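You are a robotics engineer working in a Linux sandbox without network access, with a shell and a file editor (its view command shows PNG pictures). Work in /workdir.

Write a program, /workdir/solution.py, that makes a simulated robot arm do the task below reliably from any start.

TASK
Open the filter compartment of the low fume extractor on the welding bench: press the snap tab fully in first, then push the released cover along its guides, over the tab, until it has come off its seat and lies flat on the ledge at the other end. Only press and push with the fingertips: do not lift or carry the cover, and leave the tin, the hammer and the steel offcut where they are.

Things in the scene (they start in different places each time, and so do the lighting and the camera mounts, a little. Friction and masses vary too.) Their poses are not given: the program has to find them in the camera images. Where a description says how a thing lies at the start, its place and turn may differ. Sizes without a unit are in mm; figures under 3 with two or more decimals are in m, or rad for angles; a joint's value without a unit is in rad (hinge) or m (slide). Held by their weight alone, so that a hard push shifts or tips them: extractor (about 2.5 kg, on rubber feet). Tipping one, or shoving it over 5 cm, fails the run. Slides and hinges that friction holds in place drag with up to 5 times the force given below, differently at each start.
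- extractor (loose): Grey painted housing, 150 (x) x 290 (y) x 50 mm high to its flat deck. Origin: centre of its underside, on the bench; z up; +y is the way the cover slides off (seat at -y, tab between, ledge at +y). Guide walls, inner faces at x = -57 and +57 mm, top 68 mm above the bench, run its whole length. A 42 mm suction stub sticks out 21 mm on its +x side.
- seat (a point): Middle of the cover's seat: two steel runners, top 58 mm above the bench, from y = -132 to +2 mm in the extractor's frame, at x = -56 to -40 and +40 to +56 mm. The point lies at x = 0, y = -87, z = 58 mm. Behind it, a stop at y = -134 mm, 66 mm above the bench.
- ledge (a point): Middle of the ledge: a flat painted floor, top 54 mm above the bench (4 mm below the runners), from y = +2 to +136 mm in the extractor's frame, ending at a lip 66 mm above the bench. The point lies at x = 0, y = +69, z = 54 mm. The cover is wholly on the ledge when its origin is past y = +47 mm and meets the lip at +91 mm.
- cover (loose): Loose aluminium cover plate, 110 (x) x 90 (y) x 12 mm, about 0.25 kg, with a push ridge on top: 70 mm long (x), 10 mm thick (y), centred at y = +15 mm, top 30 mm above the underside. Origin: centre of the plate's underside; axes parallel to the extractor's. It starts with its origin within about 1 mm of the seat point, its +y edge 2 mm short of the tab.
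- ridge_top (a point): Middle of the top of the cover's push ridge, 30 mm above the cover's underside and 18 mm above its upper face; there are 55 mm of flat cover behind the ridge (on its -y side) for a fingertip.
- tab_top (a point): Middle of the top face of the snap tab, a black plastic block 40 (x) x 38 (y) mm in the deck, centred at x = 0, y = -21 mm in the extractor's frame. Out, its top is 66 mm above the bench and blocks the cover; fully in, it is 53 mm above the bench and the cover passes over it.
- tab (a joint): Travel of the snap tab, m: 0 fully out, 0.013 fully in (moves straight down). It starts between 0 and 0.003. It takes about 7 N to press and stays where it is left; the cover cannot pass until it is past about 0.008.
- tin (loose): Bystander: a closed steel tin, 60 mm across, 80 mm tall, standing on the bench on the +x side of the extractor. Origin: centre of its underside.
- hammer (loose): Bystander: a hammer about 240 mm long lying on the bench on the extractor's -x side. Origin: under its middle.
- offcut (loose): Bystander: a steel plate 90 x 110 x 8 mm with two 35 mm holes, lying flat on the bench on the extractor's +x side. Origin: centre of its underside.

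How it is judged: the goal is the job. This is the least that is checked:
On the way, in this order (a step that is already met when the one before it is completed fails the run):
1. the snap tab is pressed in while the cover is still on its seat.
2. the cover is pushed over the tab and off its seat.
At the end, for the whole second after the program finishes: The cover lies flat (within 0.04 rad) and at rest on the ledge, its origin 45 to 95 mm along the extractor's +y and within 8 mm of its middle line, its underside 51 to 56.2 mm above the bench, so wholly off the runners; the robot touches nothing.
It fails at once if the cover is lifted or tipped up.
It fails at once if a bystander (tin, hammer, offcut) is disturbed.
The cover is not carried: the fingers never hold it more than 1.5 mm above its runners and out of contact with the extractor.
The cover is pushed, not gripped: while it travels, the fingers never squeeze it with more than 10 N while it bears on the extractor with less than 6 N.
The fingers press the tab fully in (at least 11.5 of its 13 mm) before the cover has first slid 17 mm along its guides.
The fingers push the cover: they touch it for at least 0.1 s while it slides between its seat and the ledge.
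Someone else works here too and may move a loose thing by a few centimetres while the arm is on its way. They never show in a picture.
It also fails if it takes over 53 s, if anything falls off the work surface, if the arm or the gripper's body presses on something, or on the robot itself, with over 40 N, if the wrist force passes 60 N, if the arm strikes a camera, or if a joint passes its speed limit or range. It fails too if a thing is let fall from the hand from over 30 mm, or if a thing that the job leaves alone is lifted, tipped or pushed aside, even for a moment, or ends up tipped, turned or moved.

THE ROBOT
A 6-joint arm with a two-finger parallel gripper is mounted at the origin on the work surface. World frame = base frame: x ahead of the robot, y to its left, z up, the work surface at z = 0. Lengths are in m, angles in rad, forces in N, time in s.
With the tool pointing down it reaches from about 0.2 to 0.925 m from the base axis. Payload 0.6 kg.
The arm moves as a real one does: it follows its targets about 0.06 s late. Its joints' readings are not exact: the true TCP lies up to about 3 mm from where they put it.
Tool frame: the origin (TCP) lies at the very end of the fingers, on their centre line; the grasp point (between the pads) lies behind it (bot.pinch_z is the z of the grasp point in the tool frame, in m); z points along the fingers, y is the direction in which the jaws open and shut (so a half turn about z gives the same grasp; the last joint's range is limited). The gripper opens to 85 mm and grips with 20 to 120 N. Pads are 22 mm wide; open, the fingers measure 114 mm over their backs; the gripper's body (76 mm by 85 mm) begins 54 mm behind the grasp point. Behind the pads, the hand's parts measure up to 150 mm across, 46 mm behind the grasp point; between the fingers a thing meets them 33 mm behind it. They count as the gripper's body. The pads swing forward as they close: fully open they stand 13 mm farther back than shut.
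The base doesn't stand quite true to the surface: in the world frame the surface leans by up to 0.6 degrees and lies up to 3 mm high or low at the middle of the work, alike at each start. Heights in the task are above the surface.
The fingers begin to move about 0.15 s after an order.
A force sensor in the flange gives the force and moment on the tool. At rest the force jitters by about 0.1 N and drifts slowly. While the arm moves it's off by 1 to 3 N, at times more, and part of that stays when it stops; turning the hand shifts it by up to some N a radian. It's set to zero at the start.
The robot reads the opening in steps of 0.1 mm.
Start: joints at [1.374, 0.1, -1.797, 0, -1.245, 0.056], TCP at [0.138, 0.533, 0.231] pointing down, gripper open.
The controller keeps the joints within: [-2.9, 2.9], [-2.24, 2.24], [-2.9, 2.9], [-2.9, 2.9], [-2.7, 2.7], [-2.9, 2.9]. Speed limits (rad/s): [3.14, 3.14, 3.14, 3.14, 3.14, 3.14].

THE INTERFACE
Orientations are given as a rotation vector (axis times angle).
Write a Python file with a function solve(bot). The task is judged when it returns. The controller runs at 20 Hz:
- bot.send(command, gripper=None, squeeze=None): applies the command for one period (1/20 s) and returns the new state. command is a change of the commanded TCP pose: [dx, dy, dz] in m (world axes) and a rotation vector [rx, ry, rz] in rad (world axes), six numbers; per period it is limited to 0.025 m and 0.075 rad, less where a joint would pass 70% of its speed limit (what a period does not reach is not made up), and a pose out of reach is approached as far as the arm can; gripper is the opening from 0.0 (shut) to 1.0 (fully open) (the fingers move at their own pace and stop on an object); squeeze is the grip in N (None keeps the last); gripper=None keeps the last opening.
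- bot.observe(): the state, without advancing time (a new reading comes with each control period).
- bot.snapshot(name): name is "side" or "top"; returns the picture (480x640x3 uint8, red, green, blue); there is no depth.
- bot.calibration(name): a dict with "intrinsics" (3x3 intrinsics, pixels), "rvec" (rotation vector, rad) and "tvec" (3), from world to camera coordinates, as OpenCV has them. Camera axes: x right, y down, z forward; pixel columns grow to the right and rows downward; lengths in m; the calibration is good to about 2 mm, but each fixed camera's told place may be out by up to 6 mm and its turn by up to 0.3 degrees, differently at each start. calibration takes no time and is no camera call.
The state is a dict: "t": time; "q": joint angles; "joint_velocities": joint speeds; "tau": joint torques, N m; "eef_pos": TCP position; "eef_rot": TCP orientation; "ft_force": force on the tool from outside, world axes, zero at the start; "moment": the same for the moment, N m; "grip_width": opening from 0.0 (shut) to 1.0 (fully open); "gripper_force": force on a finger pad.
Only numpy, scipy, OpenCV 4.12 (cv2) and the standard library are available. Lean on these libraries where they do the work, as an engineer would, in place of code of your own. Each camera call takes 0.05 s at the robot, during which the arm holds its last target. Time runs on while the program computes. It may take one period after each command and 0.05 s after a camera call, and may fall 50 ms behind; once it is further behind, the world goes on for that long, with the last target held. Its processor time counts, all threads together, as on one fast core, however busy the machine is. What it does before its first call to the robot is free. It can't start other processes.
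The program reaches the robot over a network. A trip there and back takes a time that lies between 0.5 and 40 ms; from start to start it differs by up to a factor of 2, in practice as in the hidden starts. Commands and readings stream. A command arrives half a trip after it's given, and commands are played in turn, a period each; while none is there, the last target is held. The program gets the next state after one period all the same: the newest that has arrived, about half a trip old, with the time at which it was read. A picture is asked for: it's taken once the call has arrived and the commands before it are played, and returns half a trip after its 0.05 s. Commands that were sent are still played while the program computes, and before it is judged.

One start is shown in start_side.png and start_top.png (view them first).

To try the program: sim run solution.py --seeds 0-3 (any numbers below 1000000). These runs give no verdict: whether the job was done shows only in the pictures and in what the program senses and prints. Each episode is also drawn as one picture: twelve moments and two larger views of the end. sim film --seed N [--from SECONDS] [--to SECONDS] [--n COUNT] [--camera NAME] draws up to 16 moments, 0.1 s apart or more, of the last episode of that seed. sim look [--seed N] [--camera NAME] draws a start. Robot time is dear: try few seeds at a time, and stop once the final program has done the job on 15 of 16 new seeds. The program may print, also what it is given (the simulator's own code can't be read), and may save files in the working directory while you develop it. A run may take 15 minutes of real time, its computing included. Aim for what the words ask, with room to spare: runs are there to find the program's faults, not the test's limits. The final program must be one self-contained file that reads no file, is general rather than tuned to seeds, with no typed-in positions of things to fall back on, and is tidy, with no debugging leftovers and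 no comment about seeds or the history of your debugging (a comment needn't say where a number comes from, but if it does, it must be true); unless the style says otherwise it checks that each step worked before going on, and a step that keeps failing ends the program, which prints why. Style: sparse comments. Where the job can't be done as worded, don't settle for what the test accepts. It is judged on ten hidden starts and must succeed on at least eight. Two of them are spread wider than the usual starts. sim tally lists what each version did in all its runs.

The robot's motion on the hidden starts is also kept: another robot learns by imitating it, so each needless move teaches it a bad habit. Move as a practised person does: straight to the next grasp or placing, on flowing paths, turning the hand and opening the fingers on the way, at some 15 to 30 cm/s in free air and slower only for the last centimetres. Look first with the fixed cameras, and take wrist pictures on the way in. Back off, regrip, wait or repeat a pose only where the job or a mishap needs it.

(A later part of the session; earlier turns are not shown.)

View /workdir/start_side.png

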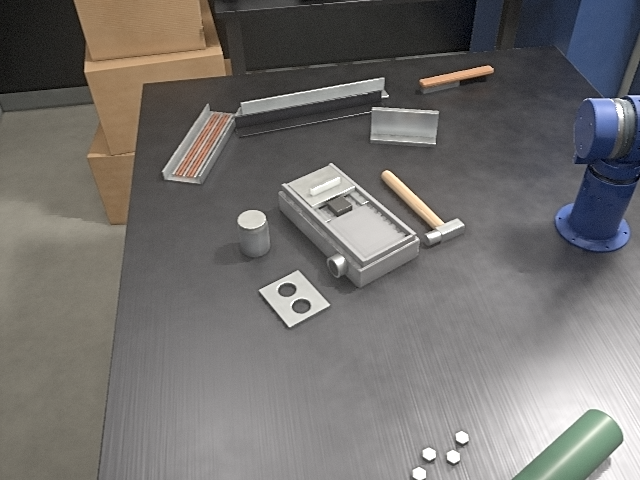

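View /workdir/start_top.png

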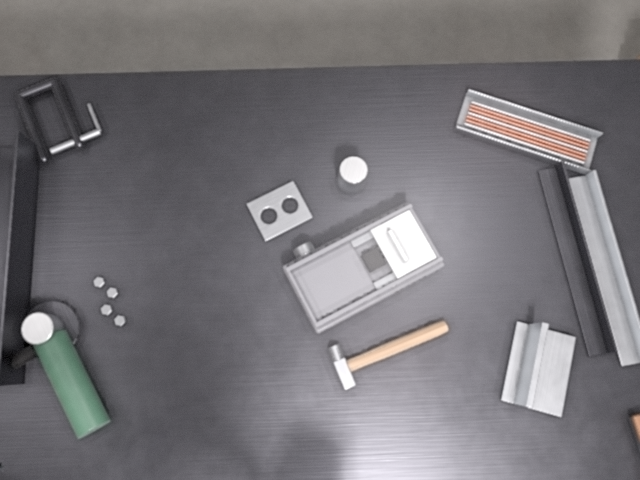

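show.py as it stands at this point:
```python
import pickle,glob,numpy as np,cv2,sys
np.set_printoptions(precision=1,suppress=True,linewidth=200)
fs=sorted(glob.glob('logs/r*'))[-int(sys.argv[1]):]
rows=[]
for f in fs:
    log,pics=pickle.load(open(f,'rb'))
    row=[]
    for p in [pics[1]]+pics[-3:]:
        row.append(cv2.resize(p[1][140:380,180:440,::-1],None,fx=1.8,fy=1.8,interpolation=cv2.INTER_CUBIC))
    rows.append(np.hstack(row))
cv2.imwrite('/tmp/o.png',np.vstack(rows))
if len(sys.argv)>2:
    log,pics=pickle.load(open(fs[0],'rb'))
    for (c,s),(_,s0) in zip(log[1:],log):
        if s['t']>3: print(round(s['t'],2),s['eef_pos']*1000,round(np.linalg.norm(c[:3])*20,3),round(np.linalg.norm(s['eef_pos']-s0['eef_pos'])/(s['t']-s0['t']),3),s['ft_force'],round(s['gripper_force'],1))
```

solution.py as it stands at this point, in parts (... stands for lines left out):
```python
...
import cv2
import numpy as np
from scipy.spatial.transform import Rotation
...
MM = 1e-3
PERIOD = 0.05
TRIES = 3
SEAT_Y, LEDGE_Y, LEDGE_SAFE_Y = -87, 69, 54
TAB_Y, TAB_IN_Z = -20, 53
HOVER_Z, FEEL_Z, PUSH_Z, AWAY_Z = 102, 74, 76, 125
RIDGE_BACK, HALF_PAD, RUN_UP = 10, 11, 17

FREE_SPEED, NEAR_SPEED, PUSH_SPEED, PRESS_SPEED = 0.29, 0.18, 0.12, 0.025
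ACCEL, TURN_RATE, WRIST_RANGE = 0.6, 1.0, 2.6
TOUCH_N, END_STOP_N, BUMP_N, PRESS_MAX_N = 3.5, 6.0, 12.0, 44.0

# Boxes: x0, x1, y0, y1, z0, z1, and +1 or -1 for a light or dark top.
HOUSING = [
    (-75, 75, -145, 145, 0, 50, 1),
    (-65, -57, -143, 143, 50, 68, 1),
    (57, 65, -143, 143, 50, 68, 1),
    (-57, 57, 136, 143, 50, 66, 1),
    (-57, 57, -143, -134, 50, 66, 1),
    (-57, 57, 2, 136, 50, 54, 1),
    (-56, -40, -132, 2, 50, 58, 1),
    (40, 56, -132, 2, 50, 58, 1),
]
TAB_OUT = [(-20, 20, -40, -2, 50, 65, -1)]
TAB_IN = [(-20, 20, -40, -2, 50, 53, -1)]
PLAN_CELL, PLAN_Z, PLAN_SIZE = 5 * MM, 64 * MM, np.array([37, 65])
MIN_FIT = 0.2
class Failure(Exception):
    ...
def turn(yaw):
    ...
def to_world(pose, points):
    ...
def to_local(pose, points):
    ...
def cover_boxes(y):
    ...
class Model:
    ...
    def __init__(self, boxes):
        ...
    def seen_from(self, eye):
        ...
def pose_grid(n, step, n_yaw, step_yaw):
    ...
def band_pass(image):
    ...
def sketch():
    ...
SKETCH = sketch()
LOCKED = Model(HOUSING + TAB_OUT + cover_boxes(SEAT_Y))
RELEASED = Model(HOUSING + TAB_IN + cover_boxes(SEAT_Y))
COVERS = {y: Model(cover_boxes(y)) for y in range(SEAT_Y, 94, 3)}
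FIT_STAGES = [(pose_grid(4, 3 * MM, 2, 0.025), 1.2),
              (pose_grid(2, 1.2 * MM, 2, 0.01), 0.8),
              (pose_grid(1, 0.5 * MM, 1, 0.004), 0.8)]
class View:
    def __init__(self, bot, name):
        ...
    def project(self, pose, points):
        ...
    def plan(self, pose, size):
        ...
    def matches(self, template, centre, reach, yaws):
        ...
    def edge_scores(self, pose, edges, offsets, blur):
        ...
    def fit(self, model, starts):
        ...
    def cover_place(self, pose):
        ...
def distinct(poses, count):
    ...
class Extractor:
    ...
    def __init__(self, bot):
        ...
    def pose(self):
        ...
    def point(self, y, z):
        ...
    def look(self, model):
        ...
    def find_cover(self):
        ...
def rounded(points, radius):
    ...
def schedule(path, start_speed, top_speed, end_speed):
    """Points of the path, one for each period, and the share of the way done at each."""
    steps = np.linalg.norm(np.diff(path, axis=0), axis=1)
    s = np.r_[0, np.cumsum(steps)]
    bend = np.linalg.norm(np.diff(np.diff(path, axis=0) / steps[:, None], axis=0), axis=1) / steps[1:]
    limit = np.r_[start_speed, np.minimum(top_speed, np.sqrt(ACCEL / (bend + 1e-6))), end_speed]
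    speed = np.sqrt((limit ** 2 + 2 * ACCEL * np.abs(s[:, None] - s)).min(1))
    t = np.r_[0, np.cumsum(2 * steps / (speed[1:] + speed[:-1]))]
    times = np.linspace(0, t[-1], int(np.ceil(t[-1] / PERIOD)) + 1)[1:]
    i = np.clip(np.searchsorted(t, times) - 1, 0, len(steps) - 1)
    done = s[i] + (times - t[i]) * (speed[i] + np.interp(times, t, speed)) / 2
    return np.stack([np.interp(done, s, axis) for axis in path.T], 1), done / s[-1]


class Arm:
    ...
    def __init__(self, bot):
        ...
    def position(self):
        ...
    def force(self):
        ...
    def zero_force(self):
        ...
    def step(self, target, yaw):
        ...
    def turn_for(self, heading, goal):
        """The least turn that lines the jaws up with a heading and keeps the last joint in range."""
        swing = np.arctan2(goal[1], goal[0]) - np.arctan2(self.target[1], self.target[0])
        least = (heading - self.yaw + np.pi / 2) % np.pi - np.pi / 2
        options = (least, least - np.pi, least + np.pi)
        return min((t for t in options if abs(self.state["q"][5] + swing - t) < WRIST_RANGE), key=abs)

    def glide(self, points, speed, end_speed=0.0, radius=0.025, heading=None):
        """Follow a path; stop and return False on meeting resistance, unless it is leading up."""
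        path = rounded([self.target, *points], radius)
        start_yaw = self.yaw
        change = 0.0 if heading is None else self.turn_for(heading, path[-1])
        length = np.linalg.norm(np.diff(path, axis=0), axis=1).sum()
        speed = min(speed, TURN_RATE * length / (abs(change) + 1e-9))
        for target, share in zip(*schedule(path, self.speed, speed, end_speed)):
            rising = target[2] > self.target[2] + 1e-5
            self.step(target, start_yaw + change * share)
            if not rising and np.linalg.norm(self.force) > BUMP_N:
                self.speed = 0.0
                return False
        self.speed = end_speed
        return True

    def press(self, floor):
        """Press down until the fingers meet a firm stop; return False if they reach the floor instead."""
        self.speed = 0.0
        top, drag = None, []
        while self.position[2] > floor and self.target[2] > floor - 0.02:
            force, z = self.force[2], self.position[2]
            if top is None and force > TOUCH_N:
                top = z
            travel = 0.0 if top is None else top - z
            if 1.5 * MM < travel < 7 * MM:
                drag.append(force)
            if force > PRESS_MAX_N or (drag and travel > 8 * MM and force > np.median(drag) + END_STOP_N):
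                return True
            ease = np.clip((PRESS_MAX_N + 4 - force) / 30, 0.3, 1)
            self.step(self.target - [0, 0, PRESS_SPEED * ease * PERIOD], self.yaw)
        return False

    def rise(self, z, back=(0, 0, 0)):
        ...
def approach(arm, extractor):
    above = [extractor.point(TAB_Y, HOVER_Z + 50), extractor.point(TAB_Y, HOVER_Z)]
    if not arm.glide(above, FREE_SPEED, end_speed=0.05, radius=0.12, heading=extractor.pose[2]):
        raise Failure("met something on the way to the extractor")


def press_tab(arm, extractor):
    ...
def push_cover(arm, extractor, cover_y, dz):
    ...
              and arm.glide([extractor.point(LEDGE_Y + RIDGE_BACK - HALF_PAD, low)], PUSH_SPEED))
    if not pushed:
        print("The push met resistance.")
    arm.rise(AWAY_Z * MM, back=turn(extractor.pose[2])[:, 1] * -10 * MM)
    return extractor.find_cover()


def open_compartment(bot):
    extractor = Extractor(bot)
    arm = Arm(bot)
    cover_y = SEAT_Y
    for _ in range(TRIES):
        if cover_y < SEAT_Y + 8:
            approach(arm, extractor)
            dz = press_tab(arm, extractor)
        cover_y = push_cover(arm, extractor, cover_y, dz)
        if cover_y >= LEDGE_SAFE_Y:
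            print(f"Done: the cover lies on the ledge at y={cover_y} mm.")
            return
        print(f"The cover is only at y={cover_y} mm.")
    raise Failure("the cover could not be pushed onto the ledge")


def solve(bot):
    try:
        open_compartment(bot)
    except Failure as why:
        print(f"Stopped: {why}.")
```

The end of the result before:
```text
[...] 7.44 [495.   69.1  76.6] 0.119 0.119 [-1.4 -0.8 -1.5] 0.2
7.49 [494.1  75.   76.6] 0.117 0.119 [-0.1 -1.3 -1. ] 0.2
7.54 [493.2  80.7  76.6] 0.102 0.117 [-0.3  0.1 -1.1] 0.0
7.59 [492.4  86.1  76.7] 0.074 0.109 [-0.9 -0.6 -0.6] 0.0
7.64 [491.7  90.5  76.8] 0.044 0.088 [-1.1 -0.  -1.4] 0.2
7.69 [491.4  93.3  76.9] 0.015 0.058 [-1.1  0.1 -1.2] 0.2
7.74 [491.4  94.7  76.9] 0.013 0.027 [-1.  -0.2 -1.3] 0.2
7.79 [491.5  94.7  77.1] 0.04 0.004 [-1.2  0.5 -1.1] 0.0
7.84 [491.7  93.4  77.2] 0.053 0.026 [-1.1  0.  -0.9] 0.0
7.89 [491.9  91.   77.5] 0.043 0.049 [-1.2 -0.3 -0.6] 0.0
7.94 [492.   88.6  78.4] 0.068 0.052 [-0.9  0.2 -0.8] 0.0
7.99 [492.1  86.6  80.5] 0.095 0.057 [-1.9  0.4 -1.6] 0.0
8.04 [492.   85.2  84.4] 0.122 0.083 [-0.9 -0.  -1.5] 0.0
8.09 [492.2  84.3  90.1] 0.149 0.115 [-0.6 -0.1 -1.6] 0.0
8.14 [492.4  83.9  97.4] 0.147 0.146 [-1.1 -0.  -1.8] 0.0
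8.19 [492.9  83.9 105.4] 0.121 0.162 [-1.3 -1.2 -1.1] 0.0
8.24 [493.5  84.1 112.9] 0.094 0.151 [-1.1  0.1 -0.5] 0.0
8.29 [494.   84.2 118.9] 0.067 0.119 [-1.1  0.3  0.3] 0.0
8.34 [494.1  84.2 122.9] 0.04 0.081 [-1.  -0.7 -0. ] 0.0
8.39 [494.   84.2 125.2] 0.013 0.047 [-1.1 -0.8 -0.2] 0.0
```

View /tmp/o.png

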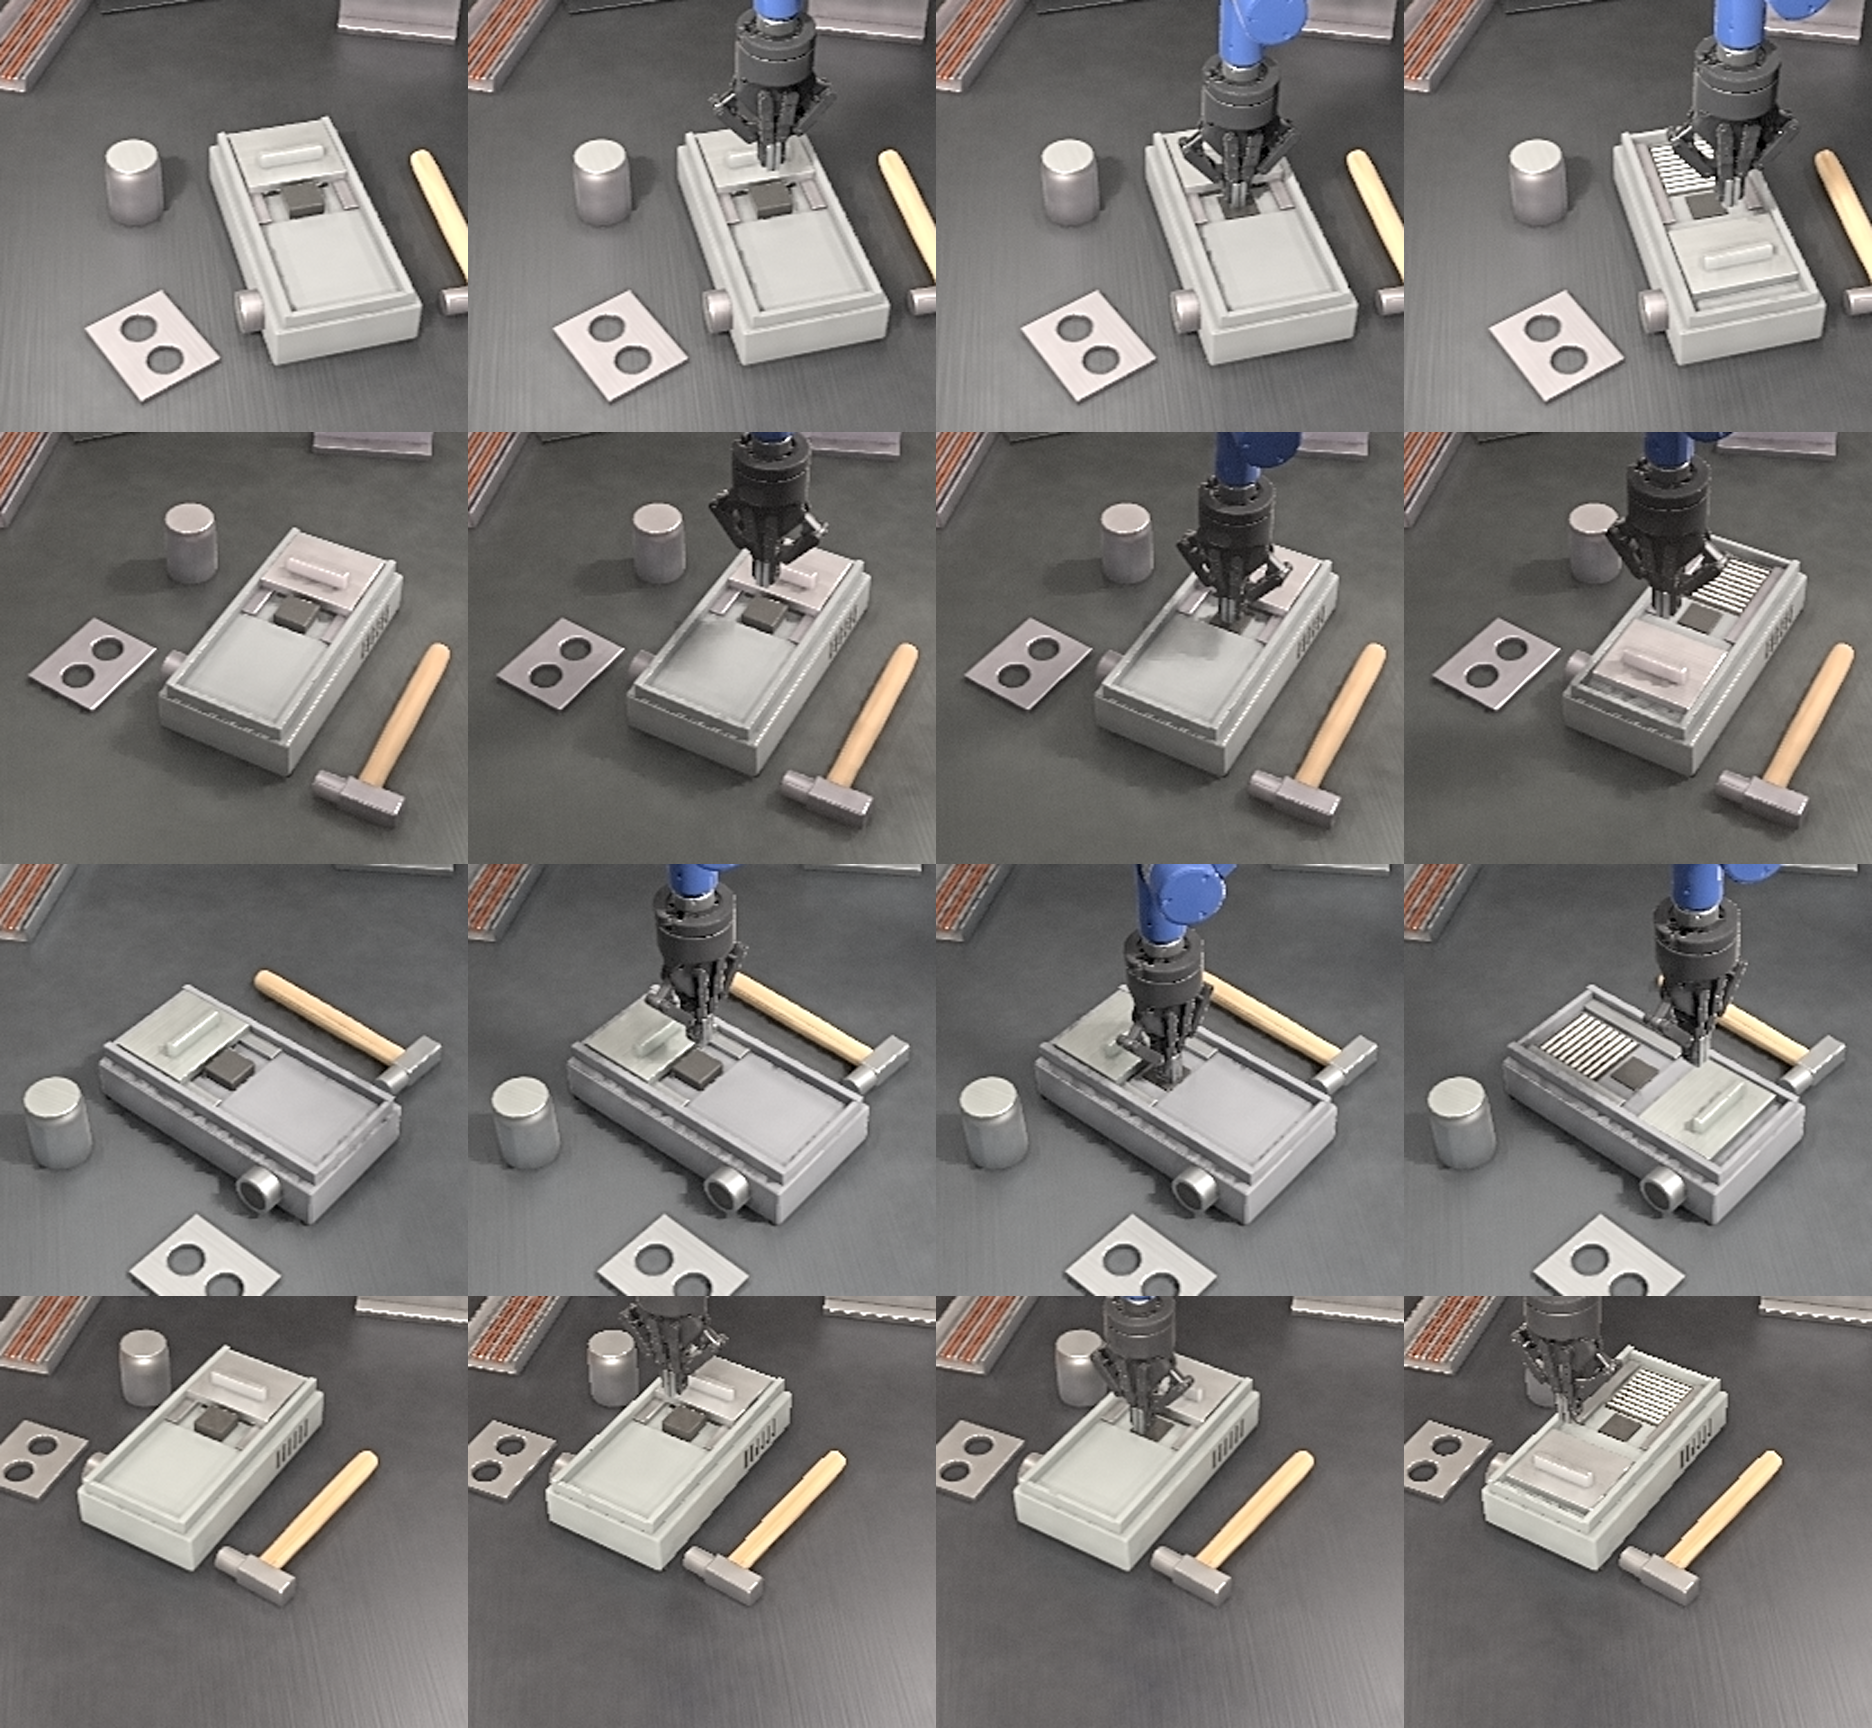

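```bash
cd /workdir; python - <<'E'
s=open('solution.py').read()
def rep(a,b):
    global s
    assert s.count(a)==1,a
    s=s.replace(a,b)
rep('''    bend = np.linalg.norm(np.diff(np.diff(path, axis=0) / steps[:, None], axis=0), axis=1) / steps[1:]
''','''    directions = np.diff(path, axis=0) / steps[:, None]
    bend = 2 * np.linalg.norm(np.diff(directions, axis=0), axis=1) / (steps[1:] + steps[:-1])
''')
rep('TOUCH_N, END_STOP_N, BUMP_N, PRESS_MAX_N = 3.5, 6.0, 12.0, 44.0','TOUCH_N, END_STOP_N, BUMP_N, CRASH_N, PRESS_MAX_N = 3.5, 6.0, 12.0, 25.0, 42.0')
rep('radius=0.025, heading=None):','radius=0.025, heading=None, limit=BUMP_N):')
rep('np.linalg.norm(self.force) > BUMP_N','np.linalg.norm(self.force) > limit')
rep('''            if top is None and force > TOUCH_N:
                top = z
            travel = 0.0 if top is None else top - z
''','''            if force < TOUCH_N:
                top, drag = None, []
            elif top is None:
                top = z
            travel = 0.0 if top is None else top - z
''')
rep('''            ease = np.clip((PRESS_MAX_N + 4 - force) / 30, 0.3, 1)
''','''            ease = np.clip((PRESS_MAX_N + 4 - force) / 30, 0.3, 0.55 if travel > 7 * MM else 1)
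''')
rep('''    if not arm.glide(above, FREE_SPEED, end_speed=0.05, radius=0.12, heading=extractor.pose[2]):''','''    if not arm.glide(above, FREE_SPEED, end_speed=0.05, radius=0.12, heading=extractor.pose[2], limit=CRASH_N):''')
rep('''def open_compartment(bot):
    extractor = Extractor(bot)
    arm = Arm(bot)
''','''def open_compartment(arm, extractor):
''')
rep('''    try:
        open_compartment(bot)
    except Failure as why:
''','''    arm = Arm(bot)
    try:
        open_compartment(arm, Extractor(bot))
    except Failure as why:
        if arm.target[2] < (HOVER_Z - 5) * MM:
            arm.rise(AWAY_Z * MM)
''')
open('solution.py','w').write(s)
E
cat solution.py wrap.txt > dev.py; sim run dev.py --seeds 5-10 | grep -v drawn
```

```text
seed 5: ran (9.42 s, 0.12 s of it while the program computed)
  peaks (forces smoothed over 0.04 s; joint_speed as a share of its limit): {'wrist_N': 27.77, 'joint_speed': 0.21}
  printed:
    look 2.99 [ 0.483  0.116 -0.338] [0. 0. 0.]
    74.1:-1 72.4:-1 71.6:-1 70.9:-1 70.0:-1 68.9:-1 67.7:-0 66.4:-1 65.7:11 65.1:11 64.2:12 63.0:12 61.7:12 60.5:13 59.2:12 58.0:11 56.7:12 55.6:12 54.8:12 54.6:23
    look 4.42 [ 0.483  0.116 -0.338] [0. 0. 0.]
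    Done: the cover lies on the ledge at y=72 mm.
    scores [0.45, 0.39, 0.32, 0.35, 0.33]
seed 6: ran (9.97 s, 0.16 s of it while the program computed)
  peaks (forces smoothed over 0.04 s; joint_speed as a share of its limit): {'wrist_N': 25.03, 'joint_speed': 0.2}
  printed:
    look 3.43 [ 0.57   0.023 -0.196] [0. 0. 0.]
    74.0:-1 72.3:-1 71.5:-1 70.9:-1 70.0:-0 68.9:0 67.7:-0 66.4:-0 65.1:-0 64.6:11 64.1:12 63.3:12 62.1:12 60.9:11 59.6:12 58.4:13 57.1:12 55.8:12 54.7:11 53.9:12 53.7:21
    look 4.92 [ 0.57   0.023 -0.196] [0. 0. 0.]
    Done: the cover lies on the ledge at y=72 mm.
    scores [0.44, 0.34, 0.3, 0.3, 0.32]
seed 7: ran (9.84 s, 0.11 s of it while the program computed)
  peaks (forces smoothed over 0.04 s; joint_speed as a share of its limit): {'wrist_N': 27.82, 'joint_speed': 0.24}
  printed:
    look 3.35 [ 0.468 -0.018 -0.429] [0. 0. 0.]
    74.1:-1 72.4:-1 71.6:-0 70.9:0 70.0:0 68.9:-0 67.7:-1 66.4:0 65.6:11 65.0:12 64.1:12 62.9:13 61.6:12 60.3:12 59.1:12 57.8:12 56.6:13 55.4:12 54.7:12 54.0:12 53.6:22
    look 4.83 [ 0.468 -0.018 -0.429] [0. 0. 0.]
    Done: the cover lies on the ledge at y=72 mm.
    scores [0.42, 0.41, 0.34, 0.36, 0.36]
seed 8: ran (9.71 s, 0.11 s of it while the program computed)
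  peaks (forces smoothed over 0.04 s; joint_speed as a share of its limit): {'wrist_N': 20.21, 'joint_speed': 0.3}
  printed:
    look 3.36 [ 0.507 -0.005  0.468] [0. 0. 0.]
    73.4:-1 72.1:-0 71.4:0 70.6:-0 69.7:0 68.5:0 67.3:-1 65.9:-1 64.6:-0 63.6:8 62.9:8 61.9:9 60.7:8 59.5:9 58.2:9 57.0:8 55.7:9 54.5:9 53.6:16
    look 4.73 [ 0.507 -0.005  0.468] [0. 0. 0.]
    Done: the cover lies on the ledge at y=66 mm.
    scores [0.4, 0.37, 0.32, 0.4, 0.4]
seed 9: ran (10.33 s, 0.1 s of it while the program computed)
  peaks (forces smoothed over 0.04 s; joint_speed as a share of its limit): {'wrist_N': 22.87, 'joint_speed': 0.27}
  printed:
    look 3.74 [ 0.647 -0.033  0.448] [0. 0. 0.]
    73.9:-1 72.2:0 71.4:1 70.8:1 70.0:1 69.0:1 67.7:0 66.4:1 65.3:11 65.1:13 64.7:13 63.9:13 62.8:13 61.6:13 60.3:12 59.0:13 57.8:13 56.5:13 55.4:12 54.5:12 53.9:12 53.3:12 53.0:20
    look 5.33 [ 0.647 -0.033  0.448] [0. 0. 0.]
    Done: the cover lies on the ledge at y=72 mm.
    scores [0.5, 0.42, 0.38, 0.42, 0.37]
seed 10: ran (10.07 s, 0.1 s of it while the program computed)
  peaks (forces smoothed over 0.04 s; joint_speed as a share of its limit): {'wrist_N': 24.92, 'joint_speed': 0.22}
  printed:
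    look 3.53 [ 0.544 -0.044 -0.559] [0. 0. 0.]
    74.0:-0 72.3:-0 71.5:-1 70.9:-0 70.0:-1 68.9:0 67.7:0 66.4:-0 65.4:10 64.8:9 63.9:9 62.8:10 61.5:9 60.3:10 59.0:9 57.8:9 56.5:9 55.4:8 54.5:10 53.9:9 53.3:14 53.2:20
    look 5.07 [ 0.544 -0.044 -0.559] [0. 0. 0.]
    Done: the cover lies on the ledge at y=75 mm.
    scores [0.41, 0.41, 0.36, 0.39, 0.38]
6 run
```

```bash
cd /workdir; cat solution.py wrap.txt - > fa.py <<'E'
_init=Extractor.__init__
def _i(self,bot):
    _init(self,bot); self.seen=self.seen+[.03,-.03,.2]
Extractor.__init__=_i
_push=push_cover; _n=[]
def push_cover(*a):
    global LEDGE_Y
    LEDGE_Y=69 if _n else 25; _n.append(1); return _push(*a)
E
cat solution.py wrap.txt - > fb.py <<'E'
_init=Extractor.__init__
def _i(self,bot):
    _init(self,bot); self.correction[:2]-=turn(self.pose[2])[:2,1]*.017
Extractor.__init__=_i
E
cat solution.py wrap.txt - > fc.py <<'E'
_pt=press_tab; _n=[]
def press_tab(a,e):
    _n.append(1)
    if len(_n)>1: return _pt(a,e)
    a.speed=0; a.zero_force(); return 0.5
E
sim run fa.py --seeds 11; sim run fb.py --seeds 12; sim run fc.py --seeds 13; python show.py 3
```

View /tmp/o.png

```text
seed 11: ran (12.38 s, 0.1 s of it while the program computed)
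  peaks (forces smoothed over 0.04 s; joint_speed as a share of its limit): {'wrist_N': 25.3, 'joint_speed': 0.23}
  printed:
    look 3.62 [ 0.542 -0.038 -0.748] [ -30.    30.1 -195. ]
    look 4.29 [ 0.542 -0.038 -0.748] [0. 0. 0.]
    73.5:-1 71.9:0 71.2:0 70.6:0 69.7:-0 68.7:0 67.5:1 66.2:0 64.8:0 63.5:3 63.1:12 62.5:12 61.6:12 60.4:13 59.2:12 57.9:12 56.6:12 55.4:12 54.1:12 53.3:22
    look 5.77 [ 0.542 -0.038 -0.748] [0. 0. 0.]
    The cover is only at y=27 mm.
    Done: the cover lies on the ledge at y=72 mm.
    scores [0.44, 0.4, 0.38, 0.34, 0.4, 0.34, 0.43]
seed 11 drawn, picture: /workdir/pics/film_24_11.png
1 run
seed 12: ran (10.22 s, 0.09 s of it while the program computed)
  peaks (forces smoothed over 0.04 s; joint_speed as a share of its limit): {'wrist_N': 25.81, 'joint_speed': 0.2}
  printed:
    look 3.63 [ 0.639 -0.011 -0.515] [0. 0. 0.]
    73.9:-1 72.2:-1 71.5:-0 70.9:-0 70.1:-0 69.1:5 68.7:10 68.5:14 68.2:17 67.8:21 67.5:22 67.2:25 66.0:-0 63.4:12 62.1:11 61.2:12 60.0:12 58.8:12 57.5:12 56.2:12 54.9:12 53.8:11 53.2:18
    look 5.22 [ 0.639 -0.011 -0.515] [0. 0. 0.]
    Done: the cover lies on the ledge at y=57 mm.
    scores [0.47, 0.37, 0.33, 0.4, 0.36]
seed 12 drawn, picture: /workdir/pics/film_25_12.png
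1 run
seed 13: ran (12.65 s, 0.1 s of it while the program computed)
  peaks (forces smoothed over 0.04 s; joint_speed as a share of its limit): {'wrist_N': 23.3, 'joint_speed': 0.19}
  printed:
    The push met resistance.
    The cover is only at y=-84 mm.
    look 6.19 [ 0.603  0.145 -0.377] [0. 0. 0.]
    73.6:-1 72.1:-1 71.4:-1 70.8:-1 69.9:-0 68.8:-0 67.5:-0 66.8:12 66.4:12 65.8:12 64.8:11 63.6:12 62.3:12 61.0:12 59.8:12 58.5:12 57.3:12 56.2:11 55.4:12 54.8:12 54.5:20
    look 7.67 [ 0.603  0.145 -0.377] [0. 0. 0.]
    Done: the cover lies on the ledge at y=72 mm.
    scores [0.46, 0.46, 0.46, 0.38, 0.38, 0.41]
seed 13 drawn, picture: /workdir/pics/film_26_13.png
1 run
```

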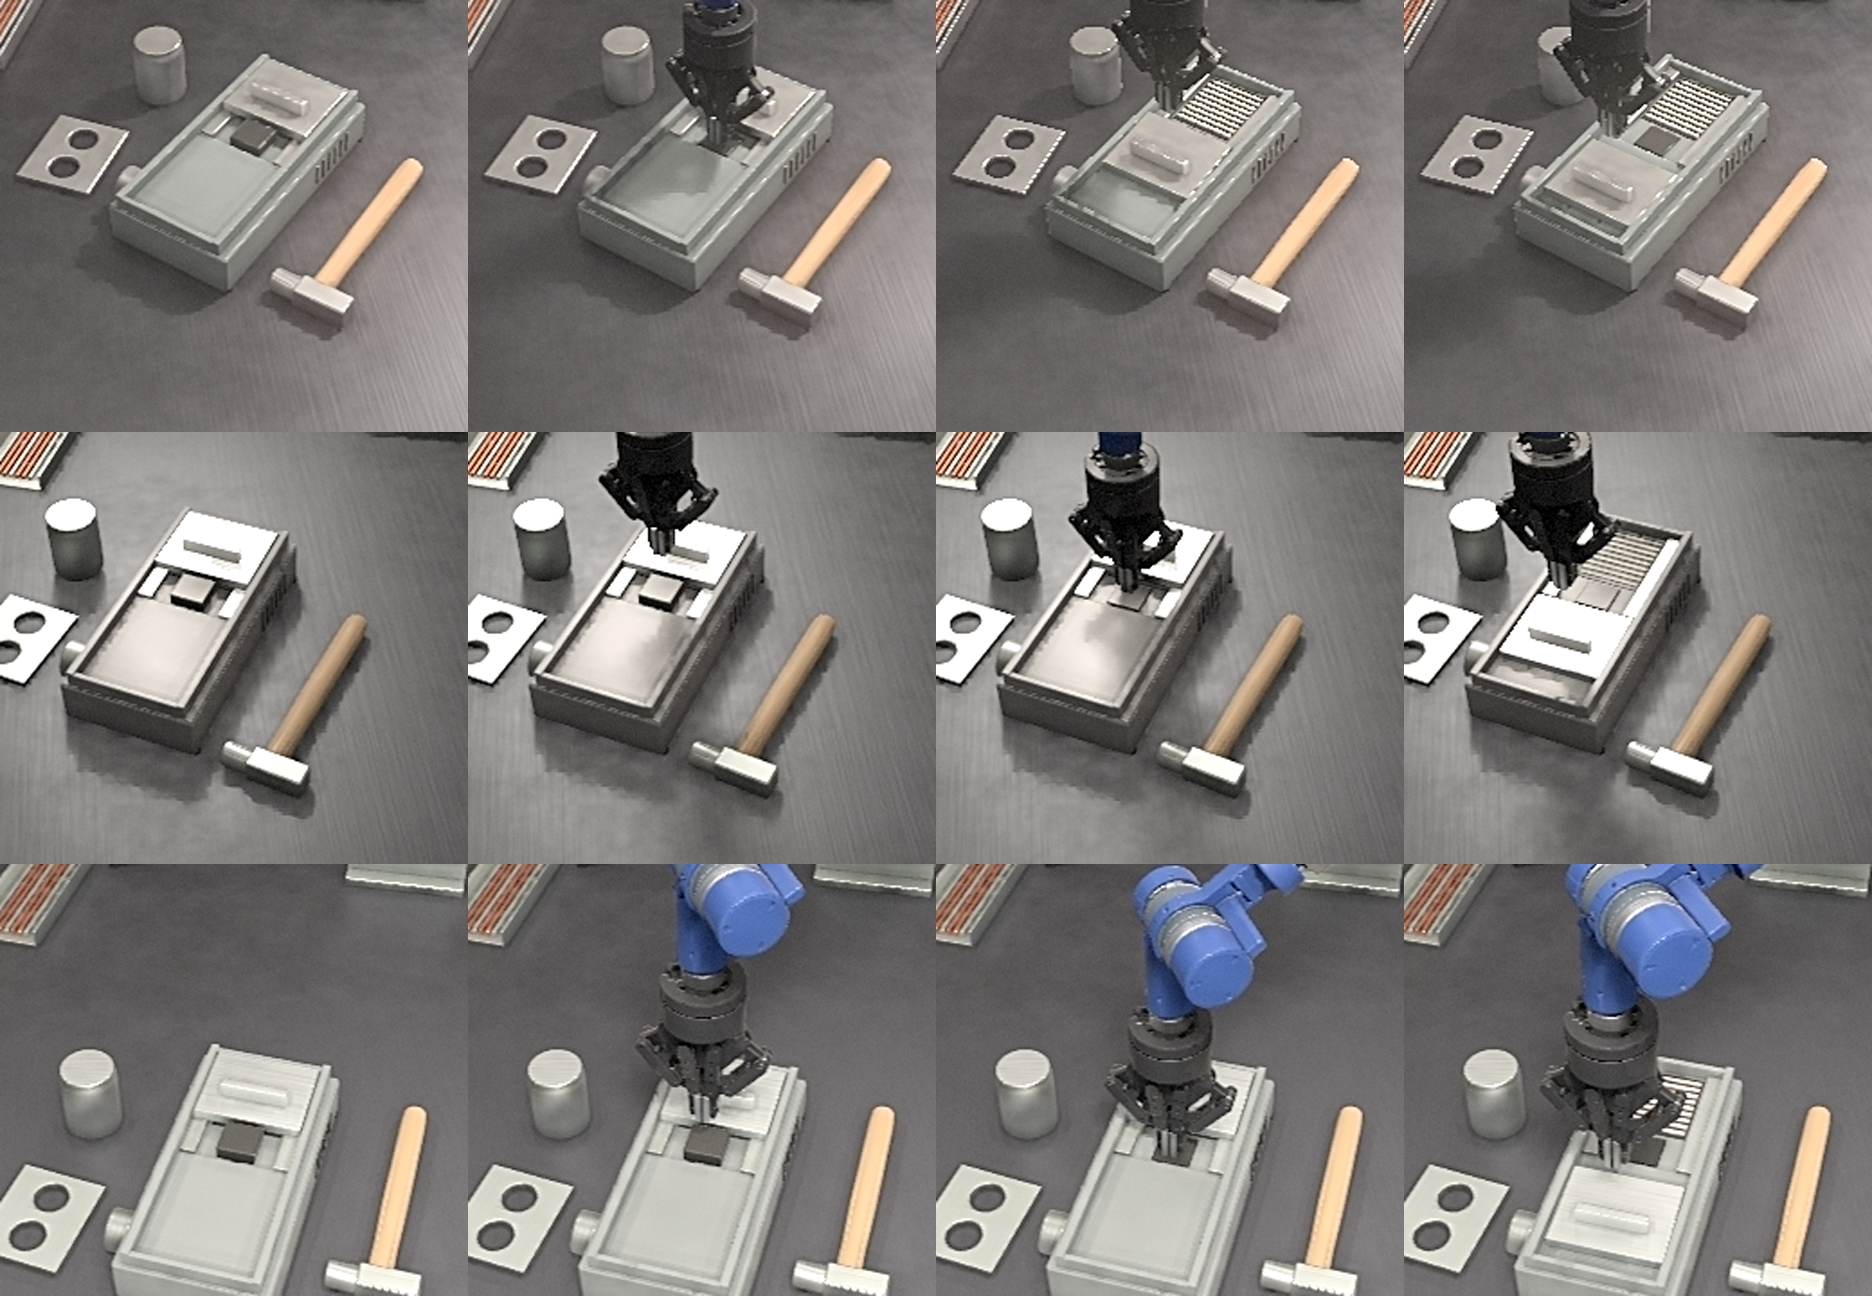

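```bash
cd /workdir; mkdir -p looks; for s in $(seq 100 159); do p=$(sim look --seed $s --camera top | sed 's/picture: //'); mv $p looks/t$s.png || break; done; cat > off2.py <<'E'
import pickle,glob,cv2,numpy as np,solution as S
cal=pickle.load(open(sorted(glob.glob('data/s*'))[3],'rb'))['top'][1]
class B:
    def __init__(s,im):s.im=im
    def snapshot(s,n):return s.im
    def calibration(s,n):return cal
out=[]
for f in sorted(glob.glob('looks/t*')):
    im=cv2.imread(f);v=S.View(B(im[:,:,::-1].copy()),'top')
    g=S.distinct(v.matches(S.SKETCH,v.aim,.3,np.radians(np.arange(-180,180,5))),4)
    r=[v.fit(S.LOCKED,[x]) for x in g];k=int(np.argmax([x[1] for x in r]));p,sc=r[k]
    fl=v.fit(S.LOCKED,[p+[0,0,np.pi]])[1]
    print(f[7:10],p.round(2),k,round(float(sc),2),round(float(fl),2),end=' | ' if len(out)%2==0 else '\n')
    px=v.project(p,np.array([[0,0,60],[0,-21,66],[0,140,66]])).astype(int);cv2.line(im,px[1].tolist(),px[2].tolist(),(0,0,255),1)
    c=px[0];out.append(cv2.getRectSubPix(im,(190,190),(float(c[0]),float(c[1]))))
while len(out)%10: out.append(out[0]*0)
cv2.imwrite('/tmp/o.png',np.vstack([np.hstack(out[i:i+10]) for i in range(0,len(out),10)]))
E
python off2.py
```

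View /tmp/o.png

```text
100 [ 0.53  0.14 -0.68] 1 0.43 0.21 | 101 [0.54 0.05 0.16] 0 0.39 0.22
102 [ 0.45 -0.04 -0.26] 0 0.36 0.23 | 103 [ 0.54 -0.11  0.62] 0 0.37 0.24
104 [ 0.47  0.19 -0.58] 0 0.38 0.25 | 105 [ 0.54  0.09 -0.  ] 0 0.36 0.2
106 [ 0.5  -0.2   0.01] 0 0.44 0.27 | 107 [0.51 0.08 0.41] 1 0.42 0.26
108 [ 0.66  0.   -0.28] 2 0.32 0.16 | 109 [ 0.63  0.21 -0.28] 0 0.41 0.28
110 [ 0.65 -0.02  0.02] 1 0.47 0.3 | 111 [0.52 0.04 0.3 ] 1 0.41 0.27
112 [ 0.61  0.03 -0.76] 1 0.41 0.21 | 113 [ 0.57 -0.16  0.13] 1 0.4 0.23
114 [ 0.5  -0.15  0.34] 0 0.34 0.23 | 115 [0.53 0.13 0.56] 0 0.3 0.21
116 [0.63 0.02 0.77] 1 0.33 0.21 | 117 [ 0.45 -0.03 -0.16] 1 0.38 0.23
118 [ 0.5   0.13 -0.4 ] 1 0.45 0.26 | 119 [ 0.47  0.18 -0.54] 1 0.36 0.25
120 [0.51 0.01 0.29] 1 0.4 0.25 | 121 [ 0.56 -0.02  0.19] 0 0.37 0.23
122 [ 0.54  0.01 -0.41] 0 0.39 0.23 | 123 [ 0.56 -0.03 -0.48] 0 0.46 0.28
124 [0.52 0.02 0.43] 0 0.42 0.24 | 125 [ 0.58 -0.01 -0.46] 1 0.47 0.28
126 [0.65 0.08 0.8 ] 0 0.34 0.21 | 127 [ 0.59 -0.11  0.67] 0 0.31 0.21
128 [ 0.61 -0.04 -0.13] 1 0.46 0.29 | 129 [0.49 0.   0.68] 0 0.4 0.26
130 [ 0.46 -0.18 -0.12] 0 0.42 0.23 | 131 [ 0.65  0.11 -0.54] 0 0.49 0.3
132 [0.58 0.15 0.67] 1 0.45 0.27 | 133 [0.53 0.03 0.02] 0 0.41 0.25
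134 [ 0.51 -0.02  0.48] 0 0.38 0.25 | 135 [0.58 0.02 0.83] 1 0.39 0.22
136 [ 0.61 -0.06 -0.19] 2 0.41 0.25 | 137 [ 0.62 -0.11  0.24] 0 0.38 0.23
138 [ 0.57 -0.01  0.75] 1 0.38 0.22 | 139 [ 0.61 -0.08 -0.68] 2 0.4 0.25
140 [ 0.48  0.13 -0.42] 0 0.33 0.19 | 141 [ 0.48  0.2  -0.48] 1 0.38 0.21
142 [0.62 0.03 0.76] 1 0.32 0.19 | 143 [ 0.52 -0.    0.29] 1 0.35 0.21
144 [ 0.5  -0.04 -0.61] 0 0.38 0.21 | 145 [ 0.62  0.04 -0.47] 0 0.48 0.27
146 [ 0.66  0.06 -0.09] 1 0.41 0.25 | 147 [0.66 0.03 0.11] 1 0.49 0.32
148 [ 0.54 -0.03  0.29] 0 0.36 0.23 | 149 [ 0.47 -0.14  0.4 ] 0 0.33 0.22
150 [ 0.48  0.04 -0.26] 0 0.37 0.18 | 151 [ 0.47 -0.07  0.31] 0 0.41 0.25
152 [0.45 0.01 0.11] 1 0.38 0.25 | 153 [0.55 0.1  0.58] 1 0.45 0.28
154 [ 0.46  0.18 -0.41] 1 0.4 0.24 | 155 [0.54 0.19 0.24] 0 0.35 0.23
156 [ 0.57 -0.03 -0.62] 0 0.45 0.27 | 157 [ 0.51  0.   -0.33] 1 0.42 0.26
158 [0.55 0.09 0.13] 1 0.45 0.28 | 159 [ 0.5   0.1  -0.41] 0 0.38 0.21
```

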